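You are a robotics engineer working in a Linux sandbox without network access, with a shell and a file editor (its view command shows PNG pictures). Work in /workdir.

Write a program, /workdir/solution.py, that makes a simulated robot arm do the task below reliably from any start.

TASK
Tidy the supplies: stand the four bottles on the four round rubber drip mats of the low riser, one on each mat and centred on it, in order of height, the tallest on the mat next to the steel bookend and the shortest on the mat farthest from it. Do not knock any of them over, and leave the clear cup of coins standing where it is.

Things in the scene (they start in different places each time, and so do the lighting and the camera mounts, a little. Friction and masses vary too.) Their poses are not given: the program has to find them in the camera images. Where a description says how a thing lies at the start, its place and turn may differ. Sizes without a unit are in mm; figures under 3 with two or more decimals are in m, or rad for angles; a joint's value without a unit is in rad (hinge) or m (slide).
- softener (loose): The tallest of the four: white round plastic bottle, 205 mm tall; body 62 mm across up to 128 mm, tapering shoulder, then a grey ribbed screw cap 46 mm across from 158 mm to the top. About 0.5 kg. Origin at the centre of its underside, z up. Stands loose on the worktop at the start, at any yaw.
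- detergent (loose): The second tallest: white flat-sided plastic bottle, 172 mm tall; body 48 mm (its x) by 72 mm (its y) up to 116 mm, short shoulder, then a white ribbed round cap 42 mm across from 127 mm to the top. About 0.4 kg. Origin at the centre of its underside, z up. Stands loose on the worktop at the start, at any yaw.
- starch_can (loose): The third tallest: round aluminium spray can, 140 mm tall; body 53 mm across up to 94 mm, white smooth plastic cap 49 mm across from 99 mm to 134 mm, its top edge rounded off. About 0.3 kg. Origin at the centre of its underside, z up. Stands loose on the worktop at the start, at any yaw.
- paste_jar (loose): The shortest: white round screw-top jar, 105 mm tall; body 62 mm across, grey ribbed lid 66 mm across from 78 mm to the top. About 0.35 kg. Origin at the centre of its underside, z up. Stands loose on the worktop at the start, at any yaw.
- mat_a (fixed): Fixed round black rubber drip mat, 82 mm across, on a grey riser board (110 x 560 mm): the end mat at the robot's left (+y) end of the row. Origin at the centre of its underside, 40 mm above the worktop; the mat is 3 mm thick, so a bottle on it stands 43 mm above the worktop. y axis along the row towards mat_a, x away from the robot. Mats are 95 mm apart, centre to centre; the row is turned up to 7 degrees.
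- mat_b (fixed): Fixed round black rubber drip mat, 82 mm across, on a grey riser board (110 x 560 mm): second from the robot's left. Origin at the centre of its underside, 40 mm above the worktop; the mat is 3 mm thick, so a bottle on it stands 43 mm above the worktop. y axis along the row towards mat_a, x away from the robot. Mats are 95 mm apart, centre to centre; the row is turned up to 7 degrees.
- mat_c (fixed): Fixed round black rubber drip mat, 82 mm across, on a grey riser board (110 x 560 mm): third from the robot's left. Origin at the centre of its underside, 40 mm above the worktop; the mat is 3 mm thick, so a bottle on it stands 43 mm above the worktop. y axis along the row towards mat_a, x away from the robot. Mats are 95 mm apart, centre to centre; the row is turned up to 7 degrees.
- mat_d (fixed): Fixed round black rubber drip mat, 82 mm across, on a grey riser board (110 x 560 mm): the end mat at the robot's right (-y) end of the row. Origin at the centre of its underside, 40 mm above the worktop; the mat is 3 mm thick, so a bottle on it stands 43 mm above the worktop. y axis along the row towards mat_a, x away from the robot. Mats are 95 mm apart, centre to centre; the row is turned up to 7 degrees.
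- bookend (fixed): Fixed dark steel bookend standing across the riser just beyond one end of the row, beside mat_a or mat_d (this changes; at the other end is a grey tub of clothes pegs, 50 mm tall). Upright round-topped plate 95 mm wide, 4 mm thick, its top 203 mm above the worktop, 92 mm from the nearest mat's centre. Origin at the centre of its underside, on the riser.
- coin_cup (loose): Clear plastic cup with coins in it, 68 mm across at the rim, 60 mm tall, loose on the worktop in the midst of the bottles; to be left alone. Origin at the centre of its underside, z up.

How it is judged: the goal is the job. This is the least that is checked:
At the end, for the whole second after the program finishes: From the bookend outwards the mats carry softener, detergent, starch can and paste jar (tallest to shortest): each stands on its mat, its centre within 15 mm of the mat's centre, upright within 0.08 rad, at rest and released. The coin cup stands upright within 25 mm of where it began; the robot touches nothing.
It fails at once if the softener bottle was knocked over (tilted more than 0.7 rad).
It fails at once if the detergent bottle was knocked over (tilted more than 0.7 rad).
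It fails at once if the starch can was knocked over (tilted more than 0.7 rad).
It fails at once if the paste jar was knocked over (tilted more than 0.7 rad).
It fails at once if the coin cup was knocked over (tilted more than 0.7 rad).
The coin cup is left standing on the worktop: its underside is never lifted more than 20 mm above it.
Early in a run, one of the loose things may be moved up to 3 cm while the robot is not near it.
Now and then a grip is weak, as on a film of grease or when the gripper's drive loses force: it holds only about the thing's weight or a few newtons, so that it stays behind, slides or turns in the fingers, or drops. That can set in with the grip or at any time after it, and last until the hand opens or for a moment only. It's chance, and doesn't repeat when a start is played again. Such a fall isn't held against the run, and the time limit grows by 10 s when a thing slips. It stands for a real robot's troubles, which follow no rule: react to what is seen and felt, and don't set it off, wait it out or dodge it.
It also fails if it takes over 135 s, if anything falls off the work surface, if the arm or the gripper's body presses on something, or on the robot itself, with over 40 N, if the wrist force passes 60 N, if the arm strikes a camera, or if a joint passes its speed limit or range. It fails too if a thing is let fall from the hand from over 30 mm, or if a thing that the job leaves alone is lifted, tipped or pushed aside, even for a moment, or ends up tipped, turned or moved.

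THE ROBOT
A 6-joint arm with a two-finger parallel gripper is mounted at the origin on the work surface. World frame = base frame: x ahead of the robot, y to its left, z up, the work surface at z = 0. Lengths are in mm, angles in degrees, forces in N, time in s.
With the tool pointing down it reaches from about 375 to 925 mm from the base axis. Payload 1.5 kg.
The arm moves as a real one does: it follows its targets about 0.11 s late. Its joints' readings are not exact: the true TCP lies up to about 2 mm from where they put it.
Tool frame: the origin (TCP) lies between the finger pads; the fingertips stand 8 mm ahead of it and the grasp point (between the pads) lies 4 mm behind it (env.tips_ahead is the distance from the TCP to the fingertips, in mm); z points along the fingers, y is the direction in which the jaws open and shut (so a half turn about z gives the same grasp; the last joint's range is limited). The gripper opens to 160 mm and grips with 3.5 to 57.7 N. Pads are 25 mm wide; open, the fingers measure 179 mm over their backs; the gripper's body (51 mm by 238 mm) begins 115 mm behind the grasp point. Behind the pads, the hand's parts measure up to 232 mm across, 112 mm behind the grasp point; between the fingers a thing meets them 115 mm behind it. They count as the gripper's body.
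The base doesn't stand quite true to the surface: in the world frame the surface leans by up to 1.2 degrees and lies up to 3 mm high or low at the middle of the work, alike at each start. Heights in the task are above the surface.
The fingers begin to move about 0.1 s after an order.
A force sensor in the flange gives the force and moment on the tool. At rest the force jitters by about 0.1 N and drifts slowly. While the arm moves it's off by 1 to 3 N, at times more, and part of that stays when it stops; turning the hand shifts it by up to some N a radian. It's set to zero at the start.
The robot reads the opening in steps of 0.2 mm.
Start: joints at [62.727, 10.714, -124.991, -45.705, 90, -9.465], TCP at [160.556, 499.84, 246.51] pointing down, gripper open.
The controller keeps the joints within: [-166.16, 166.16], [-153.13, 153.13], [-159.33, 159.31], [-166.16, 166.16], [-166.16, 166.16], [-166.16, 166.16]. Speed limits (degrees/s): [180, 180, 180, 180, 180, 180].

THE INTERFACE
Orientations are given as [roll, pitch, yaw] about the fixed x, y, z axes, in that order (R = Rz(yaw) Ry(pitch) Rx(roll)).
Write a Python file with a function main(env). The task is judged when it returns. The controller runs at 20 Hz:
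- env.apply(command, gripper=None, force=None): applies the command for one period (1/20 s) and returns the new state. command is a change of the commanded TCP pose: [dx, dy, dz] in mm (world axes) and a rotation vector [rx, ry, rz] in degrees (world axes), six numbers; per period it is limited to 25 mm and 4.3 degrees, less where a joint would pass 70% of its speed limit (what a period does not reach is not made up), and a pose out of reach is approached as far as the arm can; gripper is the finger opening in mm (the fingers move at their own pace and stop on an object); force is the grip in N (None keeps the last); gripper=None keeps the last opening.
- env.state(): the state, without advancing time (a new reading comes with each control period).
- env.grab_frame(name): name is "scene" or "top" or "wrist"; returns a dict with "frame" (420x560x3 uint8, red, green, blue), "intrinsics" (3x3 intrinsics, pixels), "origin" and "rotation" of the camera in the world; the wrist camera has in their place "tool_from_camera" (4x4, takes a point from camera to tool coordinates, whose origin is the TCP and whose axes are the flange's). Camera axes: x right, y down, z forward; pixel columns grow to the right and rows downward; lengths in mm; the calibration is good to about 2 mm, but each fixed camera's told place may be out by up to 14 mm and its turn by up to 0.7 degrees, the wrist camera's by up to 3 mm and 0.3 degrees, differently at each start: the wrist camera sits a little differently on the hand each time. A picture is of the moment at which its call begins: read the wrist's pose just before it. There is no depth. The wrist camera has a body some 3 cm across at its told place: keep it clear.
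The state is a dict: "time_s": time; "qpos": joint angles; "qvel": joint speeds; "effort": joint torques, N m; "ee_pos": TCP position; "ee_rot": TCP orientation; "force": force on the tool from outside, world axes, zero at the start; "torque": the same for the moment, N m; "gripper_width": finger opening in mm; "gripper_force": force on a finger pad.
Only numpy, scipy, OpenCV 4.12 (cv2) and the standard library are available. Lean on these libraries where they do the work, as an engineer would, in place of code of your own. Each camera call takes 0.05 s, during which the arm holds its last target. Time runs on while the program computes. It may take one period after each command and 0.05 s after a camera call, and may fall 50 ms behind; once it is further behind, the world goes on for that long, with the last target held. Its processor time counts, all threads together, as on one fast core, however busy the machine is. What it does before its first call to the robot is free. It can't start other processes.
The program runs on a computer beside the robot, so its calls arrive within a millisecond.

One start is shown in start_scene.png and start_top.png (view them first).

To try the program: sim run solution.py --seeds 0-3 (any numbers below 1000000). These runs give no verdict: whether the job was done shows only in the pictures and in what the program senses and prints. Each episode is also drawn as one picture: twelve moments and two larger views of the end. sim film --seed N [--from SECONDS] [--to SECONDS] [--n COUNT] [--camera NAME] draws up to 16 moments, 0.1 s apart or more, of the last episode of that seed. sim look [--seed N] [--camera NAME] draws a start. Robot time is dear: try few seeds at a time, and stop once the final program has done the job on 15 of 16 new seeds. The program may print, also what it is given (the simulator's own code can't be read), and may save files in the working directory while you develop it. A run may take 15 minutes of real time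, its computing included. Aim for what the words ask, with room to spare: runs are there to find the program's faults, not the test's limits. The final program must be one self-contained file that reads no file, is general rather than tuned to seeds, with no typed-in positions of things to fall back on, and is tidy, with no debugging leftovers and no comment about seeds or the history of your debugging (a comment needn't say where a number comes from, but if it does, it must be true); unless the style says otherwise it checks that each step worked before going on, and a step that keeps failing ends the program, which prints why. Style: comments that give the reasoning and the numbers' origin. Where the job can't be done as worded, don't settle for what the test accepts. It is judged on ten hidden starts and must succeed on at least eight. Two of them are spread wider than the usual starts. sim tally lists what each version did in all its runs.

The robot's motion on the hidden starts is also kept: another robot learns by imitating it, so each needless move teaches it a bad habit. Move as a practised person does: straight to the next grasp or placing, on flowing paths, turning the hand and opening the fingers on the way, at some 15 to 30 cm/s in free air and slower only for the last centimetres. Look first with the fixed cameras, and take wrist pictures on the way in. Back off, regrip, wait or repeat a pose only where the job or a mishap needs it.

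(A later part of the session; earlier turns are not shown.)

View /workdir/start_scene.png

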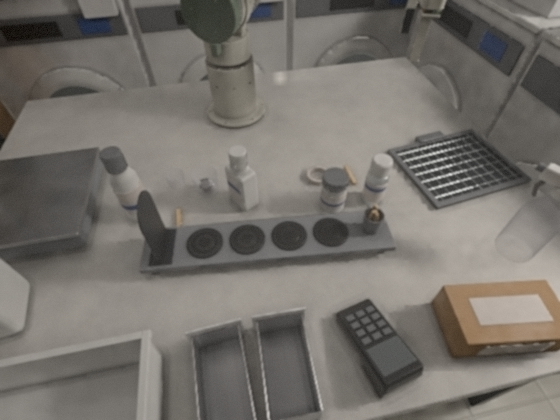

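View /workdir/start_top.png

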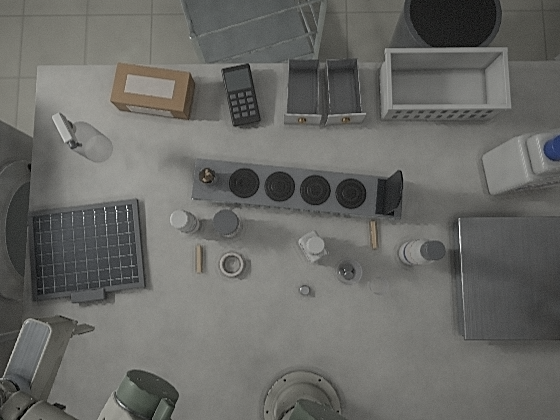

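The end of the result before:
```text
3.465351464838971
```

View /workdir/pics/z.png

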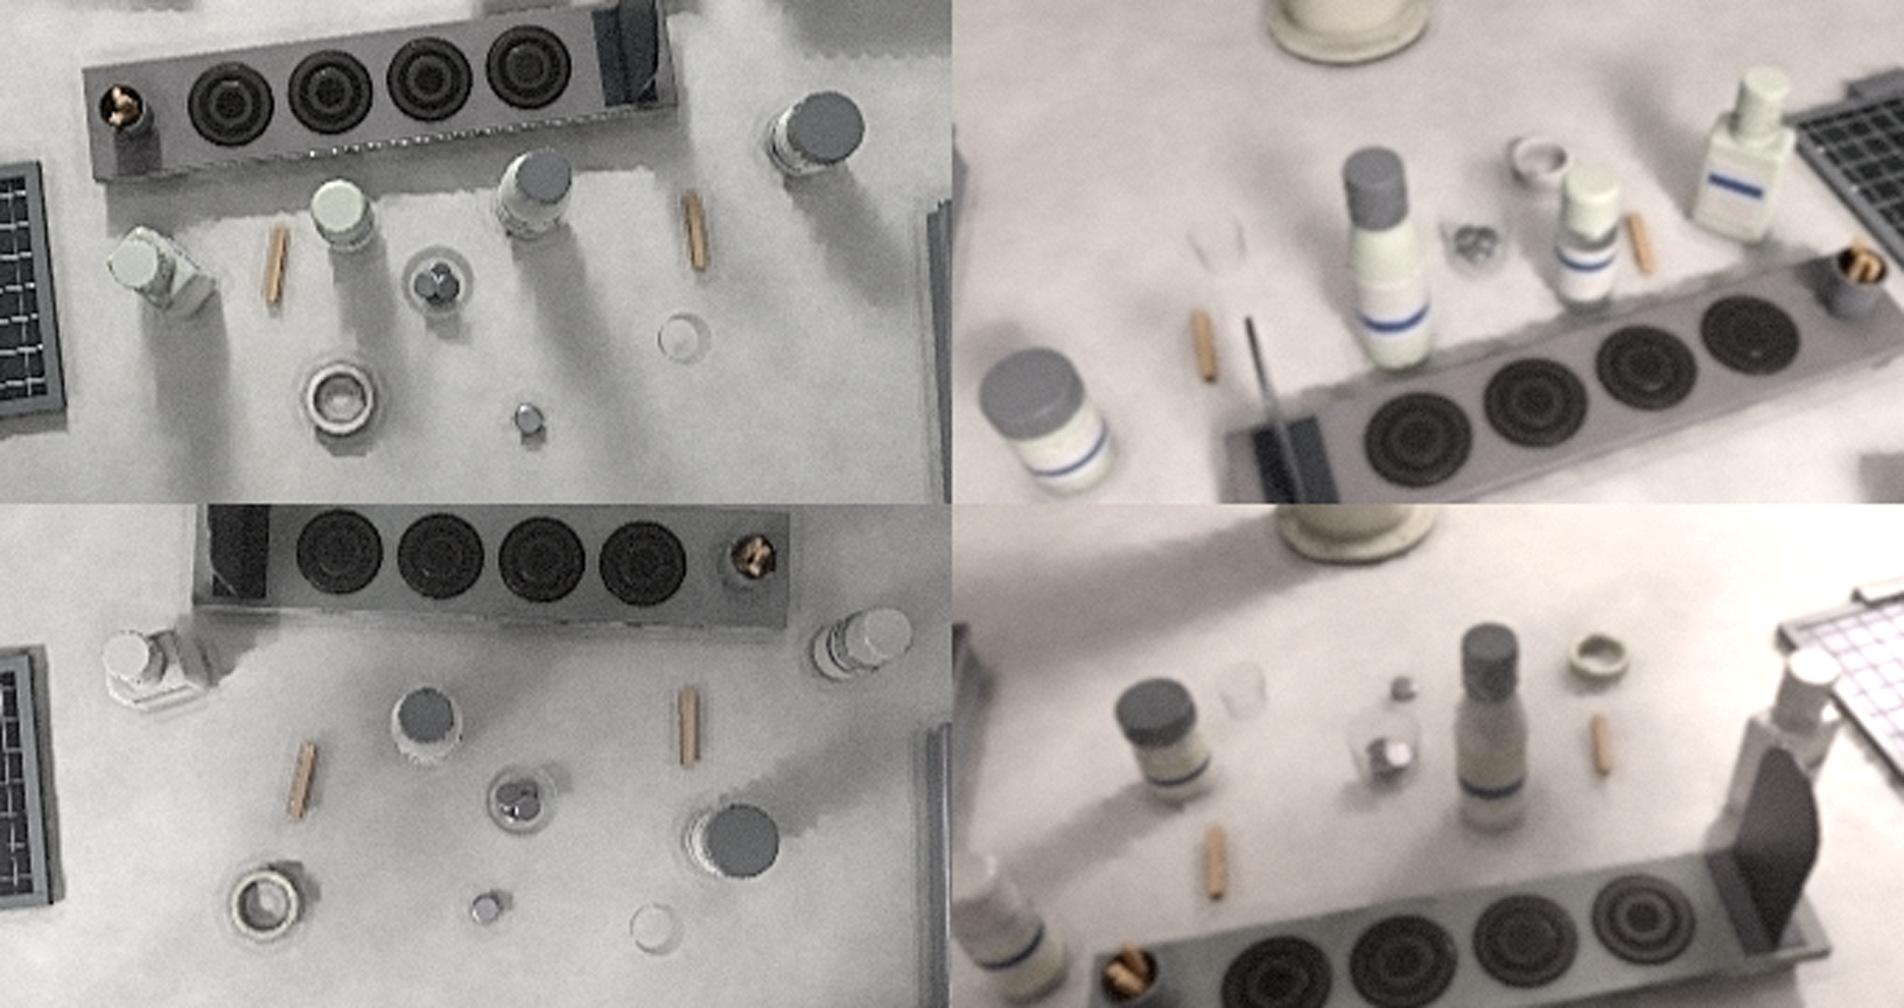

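```bash
cd /workdir; cat > vis.py <<'E'
import itertools
from dataclasses import dataclass
import cv2
import numpy as np
from scipy import ndimage, optimize
from scipy.spatial.transform import Rotation

UP = np.array([0.0, 0.0, 1.0])

@dataclass(frozen=True)
class Shape:
    name: str
    height: float
    cap: tuple
    body: tuple
    grey: bool

SHAPES = (Shape("softener", 205, (23, 158, 205), (31, 0, 128), True),
          Shape("detergent", 172, (21, 127, 172), None, False),
          Shape("starch can", 140, (24.5, 99, 137), (26.5, 0, 94), False),
          Shape("paste jar", 105, (33, 78, 105), (31, 0, 70), True))
MAT_R, MAT_Z, MAT_PITCH = 41, 43, 95

def rot(rpy):
    return Rotation.from_euler("xyz", rpy, degrees=True).as_matrix()

class View:
    def __init__(self, shot, R=None, origin=None, blur=0.8, floor=0.012):
        self.rgb = shot["frame"]; self.K = np.asarray(shot["intrinsics"])
        self.R = rot(shot["rotation"]) if R is None else R
        self.origin = np.array(shot["origin"] if origin is None else origin, float)
        grey = cv2.cvtColor(self.rgb, cv2.COLOR_RGB2GRAY).astype(np.float32)
        self.light = cv2.GaussianBlur(np.log(grey + 10), (0, 0), blur)
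        gx = cv2.Sobel(self.light, -1, 1, 0, scale=1 / 8)
        gy = cv2.Sobel(self.light, -1, 0, 1, scale=1 / 8)
        norm = np.sqrt(gx * gx + gy * gy + floor ** 2)
        self.grad = cv2.merge([gx / norm, gy / norm])
    def project(self, P):
        q = (P - self.origin) @ (self.K @ self.R.T).T
        return (q[..., :2] / q[..., 2:]).astype(np.float32)
    def sample(self, im, uv):
        out = cv2.remap(im, uv.reshape(-1, uv.shape[-2], 2), None, cv2.INTER_LINEAR)
        return out.reshape(uv.shape[:-1] + im.shape[2:])
    def plan(self, im, z, x0, y0, n, step):
        A = np.array([[0, step, x0], [step, 0, y0], [0, 0, z]], float)
        A[:, 2] -= self.origin
        return cv2.warpPerspective(im, self.K @ self.R.T @ A, n[::-1], flags=cv2.INTER_LINEAR | cv2.WARP_INVERSE_MAP, borderMode=cv2.BORDER_REPLICATE)
    def support(self, line, signed=False):
        """line (N, M, 3) polyline -> summed px of support, length"""
        uv = self.project(line)
        t = np.diff(uv, axis=-2)
        length = np.hypot(t[..., 0], t[..., 1]) + 1e-6
        g = self.sample(self.grad, (uv[..., 1:, :] + uv[..., :-1, :]) / 2)
        across = (g[..., 0] * t[..., 1] - g[..., 1] * t[..., 0]) / length
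        along = (g[..., 0] * t[..., 0] + g[..., 1] * t[..., 1]) / length
        e = across * np.abs(across) if signed else across ** 2
        return ((e - along ** 2) * length).sum(-1), length.sum(-1)

def circle(c, r, n=32):
    a = np.linspace(0, 2 * np.pi, n + 1)
    return c[..., None, :] + r * np.stack([np.cos(a), -np.sin(a), 0 * a], -1)

def outline(shape, base, eye):
    d = (eye - base) * [1, 1, 0]
    dist = np.linalg.norm(d, axis=-1, keepdims=True) + 1e-6
    u = d / dist; v = np.cross(UP, u)
    lines = [circle(base + shape.cap[2] * UP, shape.cap[0])]
    for part in (shape.cap, shape.body):
        if part is None: continue
        r, z0, z1 = part
        half = np.arccos(np.minimum(r / dist, 1))
        a = (half * np.linspace(-1, 1, 13))[..., None]
        arc = base[:, None] + r * (np.cos(a) * u[:, None] + np.sin(a) * v[:, None])
        zs = np.linspace(z1, z0, int((z1 - z0) / 8) + 1)[:-1, None] * UP
        lines.append(np.concatenate([arc[:, :1] + zs, arc + z0 * UP, arc[:, -1:] + zs[::-1]], 1))
    return lines

def lattice(reach, step):
    a = np.arange(-reach, reach + step / 2, step)
    return np.array([(x, y, 0) for x in a for y in a])

X0, Y0, NX, NY, STEP = 200, -560, 330, 560, 2.0
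def ring_map(view, r, z, signed):
    p = view.plan(view.light, z, X0, Y0, (NX, NY), STEP)
    gx = cv2.Sobel(p, -1, 1, 0, scale=1 / 8); gy = cv2.Sobel(p, -1, 0, 1, scale=1 / 8)
    n2 = gx * gx + gy * gy + 0.01 ** 2
    k = int(r / STEP) + 3
    yy, xx = np.mgrid[-k:k + 1, -k:k + 1]
    w = np.exp(-(np.hypot(xx, yy) - r / STEP) ** 2); w /= w.sum()
    a = np.arctan2(yy, xx)
    if signed:
        n = np.sqrt(n2)
        return cv2.filter2D(gx / n, -1, w * np.cos(a)) + cv2.filter2D(gy / n, -1, w * np.sin(a))
    return cv2.filter2D((gx * gx - gy * gy) / n2, -1, w * np.cos(2 * a)) + cv2.filter2D(2 * gx * gy / n2, -1, w * np.sin(2 * a))

def row_of(x, y, turn, z=MAT_Z):
    s = (np.arange(4) - 1.5) * MAT_PITCH
    return np.stack([x - s * np.sin(turn), y + s * np.cos(turn), z + 0 * s], -1)

def find_row(view):
    m = ring_map(view, MAT_R, MAT_Z, True)
    m = cv2.dilate(m, np.ones((3, 3)))
    best = (-9,)
    for turn in np.radians(np.arange(-15, 15.1, 1)):
        tot = sum(np.roll(m, (-round(p[0] / STEP), -round(p[1] / STEP)), (0, 1)) for p in row_of(0, 0, turn))
        _, top, _, (j, i) = cv2.minMaxLoc(tot)
        best = max(best, (top / 4, X0 + i * STEP, Y0 + j * STEP, turn))
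    f = lambda p: -view.support(circle(row_of(p[0], p[1], p[2] / 140, p[3]), MAT_R), True)[0].sum()
    p0 = np.array([best[1], best[2], best[3] * 140])
    r = optimize.minimize(lambda p: f(np.r_[p, MAT_Z]), p0, method="Nelder-Mead", options=dict(initial_simplex=p0 + np.vstack([np.zeros(3), 2 * np.eye(3)]), xatol=.2, fatol=.5))
    return best[0], r.x

def peaks(m, n):
    i, j = np.nonzero(m == cv2.dilate(m, np.ones((9, 9))))
    k = np.argsort(-m[i, j])[:n]
    return np.stack([X0 + i[k] * STEP, Y0 + j[k] * STEP, 0 * k], -1), m[i, j][k]

def fit(view, shape, bases):
    s = [view.support(l) for l in outline(shape, bases, view.origin)]
    return sum(a for a, b in s), sum(b for a, b in s)
E
cat > t1.py <<'E'
from vis import *
import pickle,time
np.set_printoptions(precision=2,suppress=True,linewidth=200)
T=[];S=[]
for i in range(24):
    d=pickle.load(open(f'data/s{i}.pkl','rb')); t0=time.time()
    top=View(d['top']); sc=View(d['scene'],blur=.8,floor=.008)
    a,ra=find_row(top); b,rb=find_row(sc)
    print(i,'row',round(a,2),round(b,2),ra,rb-ra)
    sc.origin[:2]+=(ra-rb)[:2]
    ti=cv2.resize(top.rgb,None,fx=2,fy=2); si=cv2.resize(sc.rgb,None,fx=2,fy=2)
    for sh,col in zip(SHAPES,[(255,0,0),(0,255,0),(0,255,255),(255,255,0)]):
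        c,v=peaks(ring_map(top,sh.cap[0],sh.cap[2],sh.grey),12)
        L=lattice(10,2.5)
        s,l=fit(sc,sh,(c[:,None]+L).reshape(-1,3)); s=(s/l).reshape(len(c),-1); k=s.argmax(1); s=s.max(1)
        o=np.argsort(-(s+v))[:2]
        print('   ',sh.name.ljust(10),*[f'{c[j,:2]} top {v[j]:.2f} sc {s[j]:.2f} off {L[k[j],:2]} |' for j in o])
        for vw,im,p in((top,ti,c[o[0]]),(sc,si,c[o[0]]+L[k[o[0]]])):
            for ln in outline(sh,p[None],vw.origin): cv2.polylines(im,[np.int32((vw.project(ln[0])*2+.5)*8)],False,col,1,cv2.LINE_AA,3)
    T.append(np.hstack([ti[240:660,180:1000],si[200:620,100:920]]))
print(time.time()-t0)
for j in range(6): cv2.imwrite(f'pics/f{j}.png',np.vstack(T[j*4:j*4+4])[:,:,::-1])
E
python3 t1.py
```

View /workdir/pics/f0.png

```text
0 row 0.98 0.99 [641.1   24.59 -17.96] [-20.    -0.75   0.04]
    softener   [340.  12.] top 0.75 sc 0.16 off [ -5. -10.] | [848.  10.] top 0.67 sc 0.18 off [-10. -10.] |
    detergent  [ 420. -114.] top 0.70 sc 0.70 off [-10.   -7.5] | [604. -12.] top 0.71 sc 0.42 off [-5.   7.5] |
    starch can [ 416. -120.] top 0.73 sc 0.31 off [0. 5.] | [308. 156.] top 0.89 sc 0.15 off [5.  2.5] |
    paste jar  [532.  92.] top 0.74 sc 0.65 off [-5.  5.] | [626. -14.] top 0.68 sc 0.27 off [10.   2.5] |
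1 row 0.98 1.0 [604.68 130.26  15.01] [ 20.95 -21.34   0.13]
    softener   [486.  -8.] top 0.76 sc 0.55 off [ 5.  -2.5] | [384.  70.] top 0.70 sc 0.22 off [10. 10.] |
    detergent  [590.   4.] top 0.82 sc 0.46 off [  0. -10.] | [476. 160.] top 0.93 sc 0.28 off [0.  7.5] |
    starch can [476. 164.] top 0.75 sc 0.35 off [ 5.  -2.5] | [598.  -8.] top 0.80 sc 0.27 off [-7.5  2.5] |
    paste jar  [ 544. -268.] top 0.95 sc 0.63 off [ 5.  -2.5] | [410.  78.] top 0.84 sc 0.24 off [2.5 0. ] |
2 row 0.96 0.99 [626.19 -84.6  -13.39] [-13.74   9.43  -0.27]
    softener   [500. 292.] top 0.95 sc 0.64 off [  5. -10.] | [ 576. -282.] top 0.84 sc 0.02 off [ 7.5 -7.5] |
    detergent  [500.  46.] top 0.86 sc 0.38 off [ 0.  -2.5] | [ 594. -108.] top 0.74 sc 0.24 off [-2.5 10. ] |
    starch can [504.  44.] top 0.77 sc 0.56 off [ 5.  -7.5] | [510. 304.] top 0.89 sc 0.13 off [-10. -10.] |
    paste jar  [ 396. -240.] top 0.98 sc 0.67 off [5. 0.] | [344. 134.] top 0.90 sc 0.18 off [10.  -7.5] |
3 row 0.96 1.0 [659.73 -83.93   3.57] [ 1.32 12.99 -0.99]
    softener   [386. 310.] top 0.90 sc 0.57 off [10.  -7.5] | [360.  80.] top 0.87 sc 0.08 off [-10. -10.] |
    detergent  [388. 322.] top 0.82 sc 0.34 off [ -7.5 -10. ] | [532. -68.] top 0.88 sc 0.27 off [-2.5 -7.5] |
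    starch can [536. -72.] top 0.85 sc 0.51 off [ 2.5 -5. ] | [312. 156.] top 0.86 sc 0.13 off [-10.   5.] |
    paste jar  [476.  20.] top 0.95 sc 0.48 off [ 5.  -2.5] | [366.  70.] top 0.86 sc 0.16 off [ 5. -5.] |
4 row 0.99 0.99 [578.97 -97.8  -15.46] [ 0.53 -3.87  1.53]
    softener   [ 394. -290.] top 0.80 sc 0.63 off [-10. -10.] | [452. -20.] top 0.90 sc 0.09 off [  2.5 -10. ] |
    detergent  [586. 130.] top 0.84 sc 0.27 off [5.  7.5] | [ 396. -302.] top 0.77 sc 0.28 off [10.  5.] |
    starch can [464. 298.] top 0.63 sc 0.38 off [10.  5.] | [560. -44.] top 0.64 sc 0.35 off [2.5 5. ] |
    paste jar  [466. 304.] top 0.98 sc 0.71 off [-7.5  7.5] | [456. 182.] top 0.74 sc 0.32 off [-10.    2.5] |
5 row 0.99 0.99 [649.67 -11.18  -8.58] [ 4.07 -3.02  2.1 ]
    softener   [400.  14.] top 0.91 sc 0.07 off [-5. 10.] | [832.  12.] top 0.73 sc 0.24 off [-10. -10.] |
    detergent  [ 616. -220.] top 0.76 sc 0.21 off [0. 5.] | [496. 280.] top 0.68 sc 0.23 off [-2.5 10. ] |
    starch can [370. 174.] top 0.77 sc 0.15 off [-5.   7.5] | [620. -46.] top 0.66 sc 0.17 off [ 7.5 -7.5] |
    paste jar  [404.  -4.] top 0.84 sc 0.19 off [ -2.5 -10. ] | [ 624. -238.] top 0.74 sc 0.17 off [ 10. -10.] |
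6 row 0.99 0.99 [645.18   1.79  -2.83] [ 5.95  6.   -0.72]
    softener   [476.  60.] top 0.94 sc 0.76 off [ 5.  -2.5] | [404. -16.] top 0.77 sc 0.18 off [  7.5 -10. ] |
    detergent  [482.  60.] top 0.85 sc 0.54 off [ 7.5 -2.5] | [ 622. -212.] top 0.82 sc 0.20 off [-5. 10.] |
    starch can [484.  60.] top 0.91 sc 0.45 off [ 7.5 -5. ] | [416. -14.] top 0.79 sc 0.26 off [-2.5 -7.5] |
    paste jar  [ 384. -218.] top 0.98 sc 0.70 off [ 2.5 -2.5] | [414. -20.] top 0.77 sc 0.30 off [ 0.  -7.5] |
7 row 0.98 0.99 [578.5  -48.83  -7.9 ] [-7.19  8.95 -2.99]
    softener   [512. 286.] top 0.88 sc 0.58 off [2.5 7.5] | [ 538. -252.] top 0.91 sc 0.16 off [ -7.5 -10. ] |
    detergent  [520. 300.] top 0.81 sc 0.41 off [-7.5 -7.5] | [ 422. -140.] top 0.60 sc 0.54 off [-5.  -2.5] |
    starch can [ 554. -272.] top 0.78 sc 0.23 off [10.  0.] | [524. 302.] top 0.72 sc 0.29 off [ -5. -10.] |
    paste jar  [ 354. -336.] top 0.65 sc 0.62 off [ -5. -10.] | [ 550. -274.] top 0.78 sc 0.20 off [-10.  -5.] |
8 row 0.98 0.99 [614.09 101.66   9.15] [15.22  2.43 -1.04]
    softener   [498.  82.] top 0.94 sc 0.61 off [0. 0.] | [ 612. -104.] top 0.70 sc 0.31 off [10.  -2.5] |
    detergent  [592.  60.] top 0.75 sc 0.42 off [ 5.  -2.5] | [502.  80.] top 0.74 sc 0.37 off [ 7.5 -2.5] |
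    starch can [506.  82.] top 0.86 sc 0.35 off [ 10. -10.] | [602. -34.] top 0.74 sc 0.24 off [ 5. 10.] |
    paste jar  [ 380. -250.] top 0.96 sc 0.54 off [10.  5.] | [604. 150.] top 0.74 sc 0.25 off [-7.5 10. ] |
9 row 0.98 0.99 [672.31  61.05   9.29] [-21.48   0.13   0.28]
    softener   [622. 268.] top 0.73 sc 0.11 off [-10.  -5.] | [ 454. -320.] top 0.68 sc 0.16 off [ -7.5 -10. ] |
    detergent  [374. 266.] top 0.52 sc 0.51 off [ 2.5 -7.5] | [ 562. -162.] top 0.79 sc 0.14 off [  2.5 -10. ] |
    starch can [ 564. -166.] top 0.74 sc 0.55 off [ 7.5 -7.5] | [300. 172.] top 0.80 sc 0.13 off [-10.    7.5] |
    paste jar  [502. 168.] top 0.66 sc 0.30 off [10.   2.5] | [ 686. -172.] top 0.65 sc 0.30 off [ 10. -10.] |
10 row 0.99 0.99 [652.2  -80.64 -13.03] [4.15 8.44 0.98]
    softener   [ 624. -260.] top 0.70 sc 0.26 off [ 7.5 10. ] | [408. -26.] top 0.73 sc 0.21 off [ -7.5 -10. ] |
    detergent  [478.  64.] top 0.90 sc 0.24 off [-7.5  2.5] | [652. 148.] top 0.88 sc 0.19 off [-2.5 10. ] |
    starch can [480.  62.] top 0.78 sc 0.48 off [ 2.5 -2.5] | [354. 206.] top 0.88 sc 0.17 off [10. 10.] |
    paste jar  [ 462. -156.] top 0.96 sc 0.68 off [-2.5 -2.5] | [404. -30.] top 0.78 sc 0.29 off [-2.5 -7.5] |
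11 row 0.99 1.0 [630.39  60.34 -14.48] [10.12 -9.25 -1.17]
    softener   [486. 258.] top 0.95 sc 0.67 off [5. 0.] | [822.   0.] top 0.67 sc 0.20 off [ 7.5 -5. ] |
    detergent  [494. 268.] top 0.85 sc 0.46 off [  2.5 -10. ] | [634. 278.] top 0.90 sc 0.14 off [ 0. 10.] |
    starch can [468.  50.] top 0.66 sc 0.46 off [-2.5  0. ] | [314. 172.] top 0.89 sc 0.14 off [-10.  10.] |
    paste jar  [ 524. -266.] top 0.95 sc 0.63 off [-5.  -2.5] | [474. 234.] top 0.69 sc 0.26 off [10. 10.] |
12 row 0.99 0.99 [642.48  23.84 -11.23] [ 8.82 -8.83 -0.96]
    softener   [364. 326.] top 0.90 sc 0.68 off [10.  -2.5] | [404. -12.] top 0.90 sc 0.14 off [-2.5 -2.5] |
    detergent  [ 604. -188.] top 0.86 sc 0.29 off [-7.5  2.5] | [ 374. -292.] top 0.77 sc 0.31 off [  0. -10.] |
    starch can [ 374. -300.] top 0.76 sc 0.60 off [ 7.5 -2.5] | [626.  78.] top 0.72 sc 0.27 off [-2.5 -5. ] |
    paste jar  [ 442. -174.] top 0.96 sc 0.49 off [2.5 0. ] | [626.  76.] top 0.76 sc 0.22 off [-10.   5.] |
13 row 0.98 1.0 [661.98  74.58  -7.95] [-17.22  -8.13  -1.2 ]
    softener   [ 396. -200.] top 0.91 sc 0.62 off [0.  2.5] | [840.  20.] top 0.68 sc 0.39 off [-5. -5.] |
    detergent  [432.  16.] top 0.87 sc 0.27 off [2.5 2.5] | [654. 294.] top 0.87 sc 0.20 off [-5.  5.] |
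    starch can [430.  16.] top 0.71 sc 0.48 off [10.  -2.5] | [508.  16.] top 0.72 sc 0.28 off [10.  -7.5] |
    paste jar  [522.  14.] top 0.85 sc 0.40 off [ 2.5 -7.5] | [ 652. -156.] top 0.64 sc 0.23 off [10.  -7.5] |
14 row 0.98 0.99 [655.68 -34.24  13.86] [-1.48 -4.94 -0.29]
    softener   [404.  34.] top 0.95 sc 0.12 off [0. 5.] | [ 462. -332.] top 0.75 sc 0.22 off [0.  2.5] |
    detergent  [ 658. -244.] top 0.78 sc 0.21 off [-7.5  7.5] | [352. 212.] top 0.92 sc 0.03 off [-10.   -2.5] |
    starch can [350. 214.] top 0.85 sc 0.11 off [10. 10.] | [634.  20.] top 0.72 sc 0.21 off [ 7.5 -2.5] |
    paste jar  [436. -74.] top 0.92 sc 0.66 off [2.5 0. ] | [408.  20.] top 0.86 sc 0.23 off [ 7.5 -5. ] |
15 row 0.98 1.0 [636.99  85.16 -14.92] [-0.52 -8.62 -0.5 ]
    softener   [ 398. -214.] top 0.89 sc 0.68 off [2.5 5. ] | [ 510. -190.] top 0.73 sc 0.39 off [ 2.5 10. ] |
    detergent  [610. 130.] top 0.74 sc 0.35 off [10.   7.5] | [ 402. -226.] top 0.77 sc 0.16 off [-10.  10.] |
    starch can [376. 210.] top 0.83 sc 0.18 off [ 5.  -2.5] | [ 402. -236.] top 0.74 sc 0.23 off [  5. -10.] |
    paste jar  [424. 308.] top 0.95 sc 0.68 off [10.  -2.5] | [444.   6.] top 0.87 sc 0.33 off [5. 0.] |
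16 row 0.98 1.0 [642.86  66.03  -5.05] [20.08 17.03 -0.54]
    softener   [446. 132.] top 0.84 sc 0.66 off [7.5 0. ] | [832.   0.] top 0.66 sc 0.28 off [  5. -10.] |
    detergent  [530. 298.] top 0.84 sc 0.29 off [5. 5.] | [630. 284.] top 0.89 sc 0.12 off [  2.5 -10. ] |
    starch can [534. 306.] top 0.64 sc 0.58 off [ 5.  -7.5] | [294. 202.] top 0.88 sc 0.33 off [-10. -10.] |
    paste jar  [484. -96.] top 0.83 sc 0.60 off [5.  2.5] | [288. 196.] top 0.68 sc 0.33 off [-5.  -7.5] |
17 row 0.99 0.99 [ 603.12 -159.1    -4.19] [22.6  -9.85 -0.09]
    softener   [444.  70.] top 0.89 sc 0.64 off [ 0.  -2.5] | [460. -18.] top 0.75 sc 0.21 off [10.   7.5] |
    detergent  [446.  68.] top 0.80 sc 0.54 off [5. 0.] | [ 580. -360.] top 0.84 sc 0.33 off [ 2.5 10. ] |
    starch can [ 488. -176.] top 0.86 sc 0.47 off [ 2.5 -5. ] | [448.  70.] top 0.84 sc 0.40 off [10.  -7.5] |
    paste jar  [434. 216.] top 0.93 sc 0.78 off [0. 0.] | [470. 128.] top 0.70 sc 0.40 off [ 2.5 -2.5] |
18 row 0.99 0.99 [521.01 -15.05 -14.13] [10.18 -1.96  0.05]
    softener   [ 360. -198.] top 0.81 sc 0.27 off [10.   7.5] | [838. -10.] top 0.67 sc 0.34 off [5. 5.] |
    detergent  [ 388. -170.] top 0.81 sc 0.19 off [-2.5 -7.5] | [ 354. -262.] top 0.61 sc 0.35 off [7.5 0. ] |
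    starch can [ 388. -178.] top 0.86 sc 0.53 off [ 2.5 -2.5] | [ 492. -140.] top 0.69 sc 0.22 off [ 0.  -7.5] |
    paste jar  [410. 146.] top 0.89 sc 0.58 off [5. 0.] | [510.  36.] top 0.76 sc 0.20 off [ 0.  -7.5] |
19 row 0.99 0.99 [652.47 130.57 -13.24] [-17.51  -8.37  -1.11]
    softener   [ 554. -206.] top 0.70 sc 0.65 off [-5. -5.] | [846.  16.] top 0.73 sc 0.30 off [10.  -7.5] |
    detergent  [490. -48.] top 0.87 sc 0.35 off [-5.  -7.5] | [536. 154.] top 0.58 sc 0.53 off [ 2.5 -2.5] |
    starch can [494. -54.] top 0.78 sc 0.54 off [ 0.  -2.5] | [368. 200.] top 0.87 sc 0.12 off [ 0. 10.] |
    paste jar  [406. 322.] top 0.98 sc 0.75 off [2.5 2.5] | [428.  10.] top 0.82 sc 0.24 off [-10.    2.5] |
20 row 0.98 0.99 [641.35  59.89   1.77] [ 2.02  5.93 -2.27]
    softener   [ 436. -104.] top 0.96 sc 0.68 off [-5.   2.5] | [ 332. -178.] top 0.77 sc 0.21 off [10.   7.5] |
    detergent  [ 438. -112.] top 0.86 sc 0.47 off [ 7.5 10. ] | [620. 284.] top 0.81 sc 0.18 off [  2.5 -10. ] |
    starch can [ 440. -116.] top 0.90 sc 0.24 off [10. 10.] | [488. 238.] top 0.56 sc 0.45 off [ 2.5 -5. ] |
    paste jar  [404. 338.] top 0.97 sc 0.58 off [7.5 0. ] | [304. 160.] top 0.74 sc 0.22 off [10.  5.] |
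21 row 0.98 1.0 [624.81 102.06 -14.05] [-18.87 -12.19  -0.19]
    softener   [ 542. -232.] top 0.77 sc 0.72 off [-2.5 -5. ] | [ 332. -146.] top 0.79 sc 0.17 off [10.  5.] |
    detergent  [438. 238.] top 0.55 sc 0.59 off [10.  0.] | [ 546. -248.] top 0.70 sc 0.29 off [ 7.5 10. ] |
    starch can [ 414. -126.] top 0.79 sc 0.44 off [ 0.  -7.5] | [470.  30.] top 0.73 sc 0.19 off [10. -5.] |
    paste jar  [342. 278.] top 0.90 sc 0.56 off [2.5 2.5] | [452. 240.] top 0.65 sc 0.58 off [ -2.5 -10. ] |
22 row 0.97 0.99 [655.29 -62.97   4.25] [-6.55 13.12 -0.59]
    softener   [500. -72.] top 0.97 sc 0.78 off [ 5.  -2.5] | [388.  48.] top 0.72 sc 0.19 off [  7.5 -10. ] |
    detergent  [506. -76.] top 0.80 sc 0.55 off [7.5 5. ] | [ 640. -274.] top 0.77 sc 0.13 off [ 2.5 10. ] |
    starch can [510. -80.] top 0.91 sc 0.41 off [10.   7.5] | [394. 178.] top 0.60 sc 0.61 off [10.  -2.5] |
    paste jar  [ 452. -332.] top 0.94 sc 0.71 off [5.  2.5] | [506. -88.] top 0.70 sc 0.41 off [ 0. 10.] |
23 row 0.98 0.99 [647.68  10.73 -14.15] [-4.14 15.66 -0.6 ]
    softener   [542. 206.] top 0.93 sc 0.58 off [0. 0.] | [840. -94.] top 0.76 sc 0.28 off [ 0. -5.] |
    detergent  [550. 216.] top 0.80 sc 0.40 off [  2.5 -10. ] | [480. -14.] top 0.90 sc 0.30 off [-2.5 -5. ] |
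    starch can [484. -18.] top 0.78 sc 0.55 off [2.5 0. ] | [554. 216.] top 0.86 sc 0.22 off [-7.5 -7.5] |
    paste jar  [ 522. -308.] top 0.86 sc 0.66 off [0. 0.] | [402. -68.] top 0.86 sc 0.26 off [  0. -10.] |
0.4444115161895752
```

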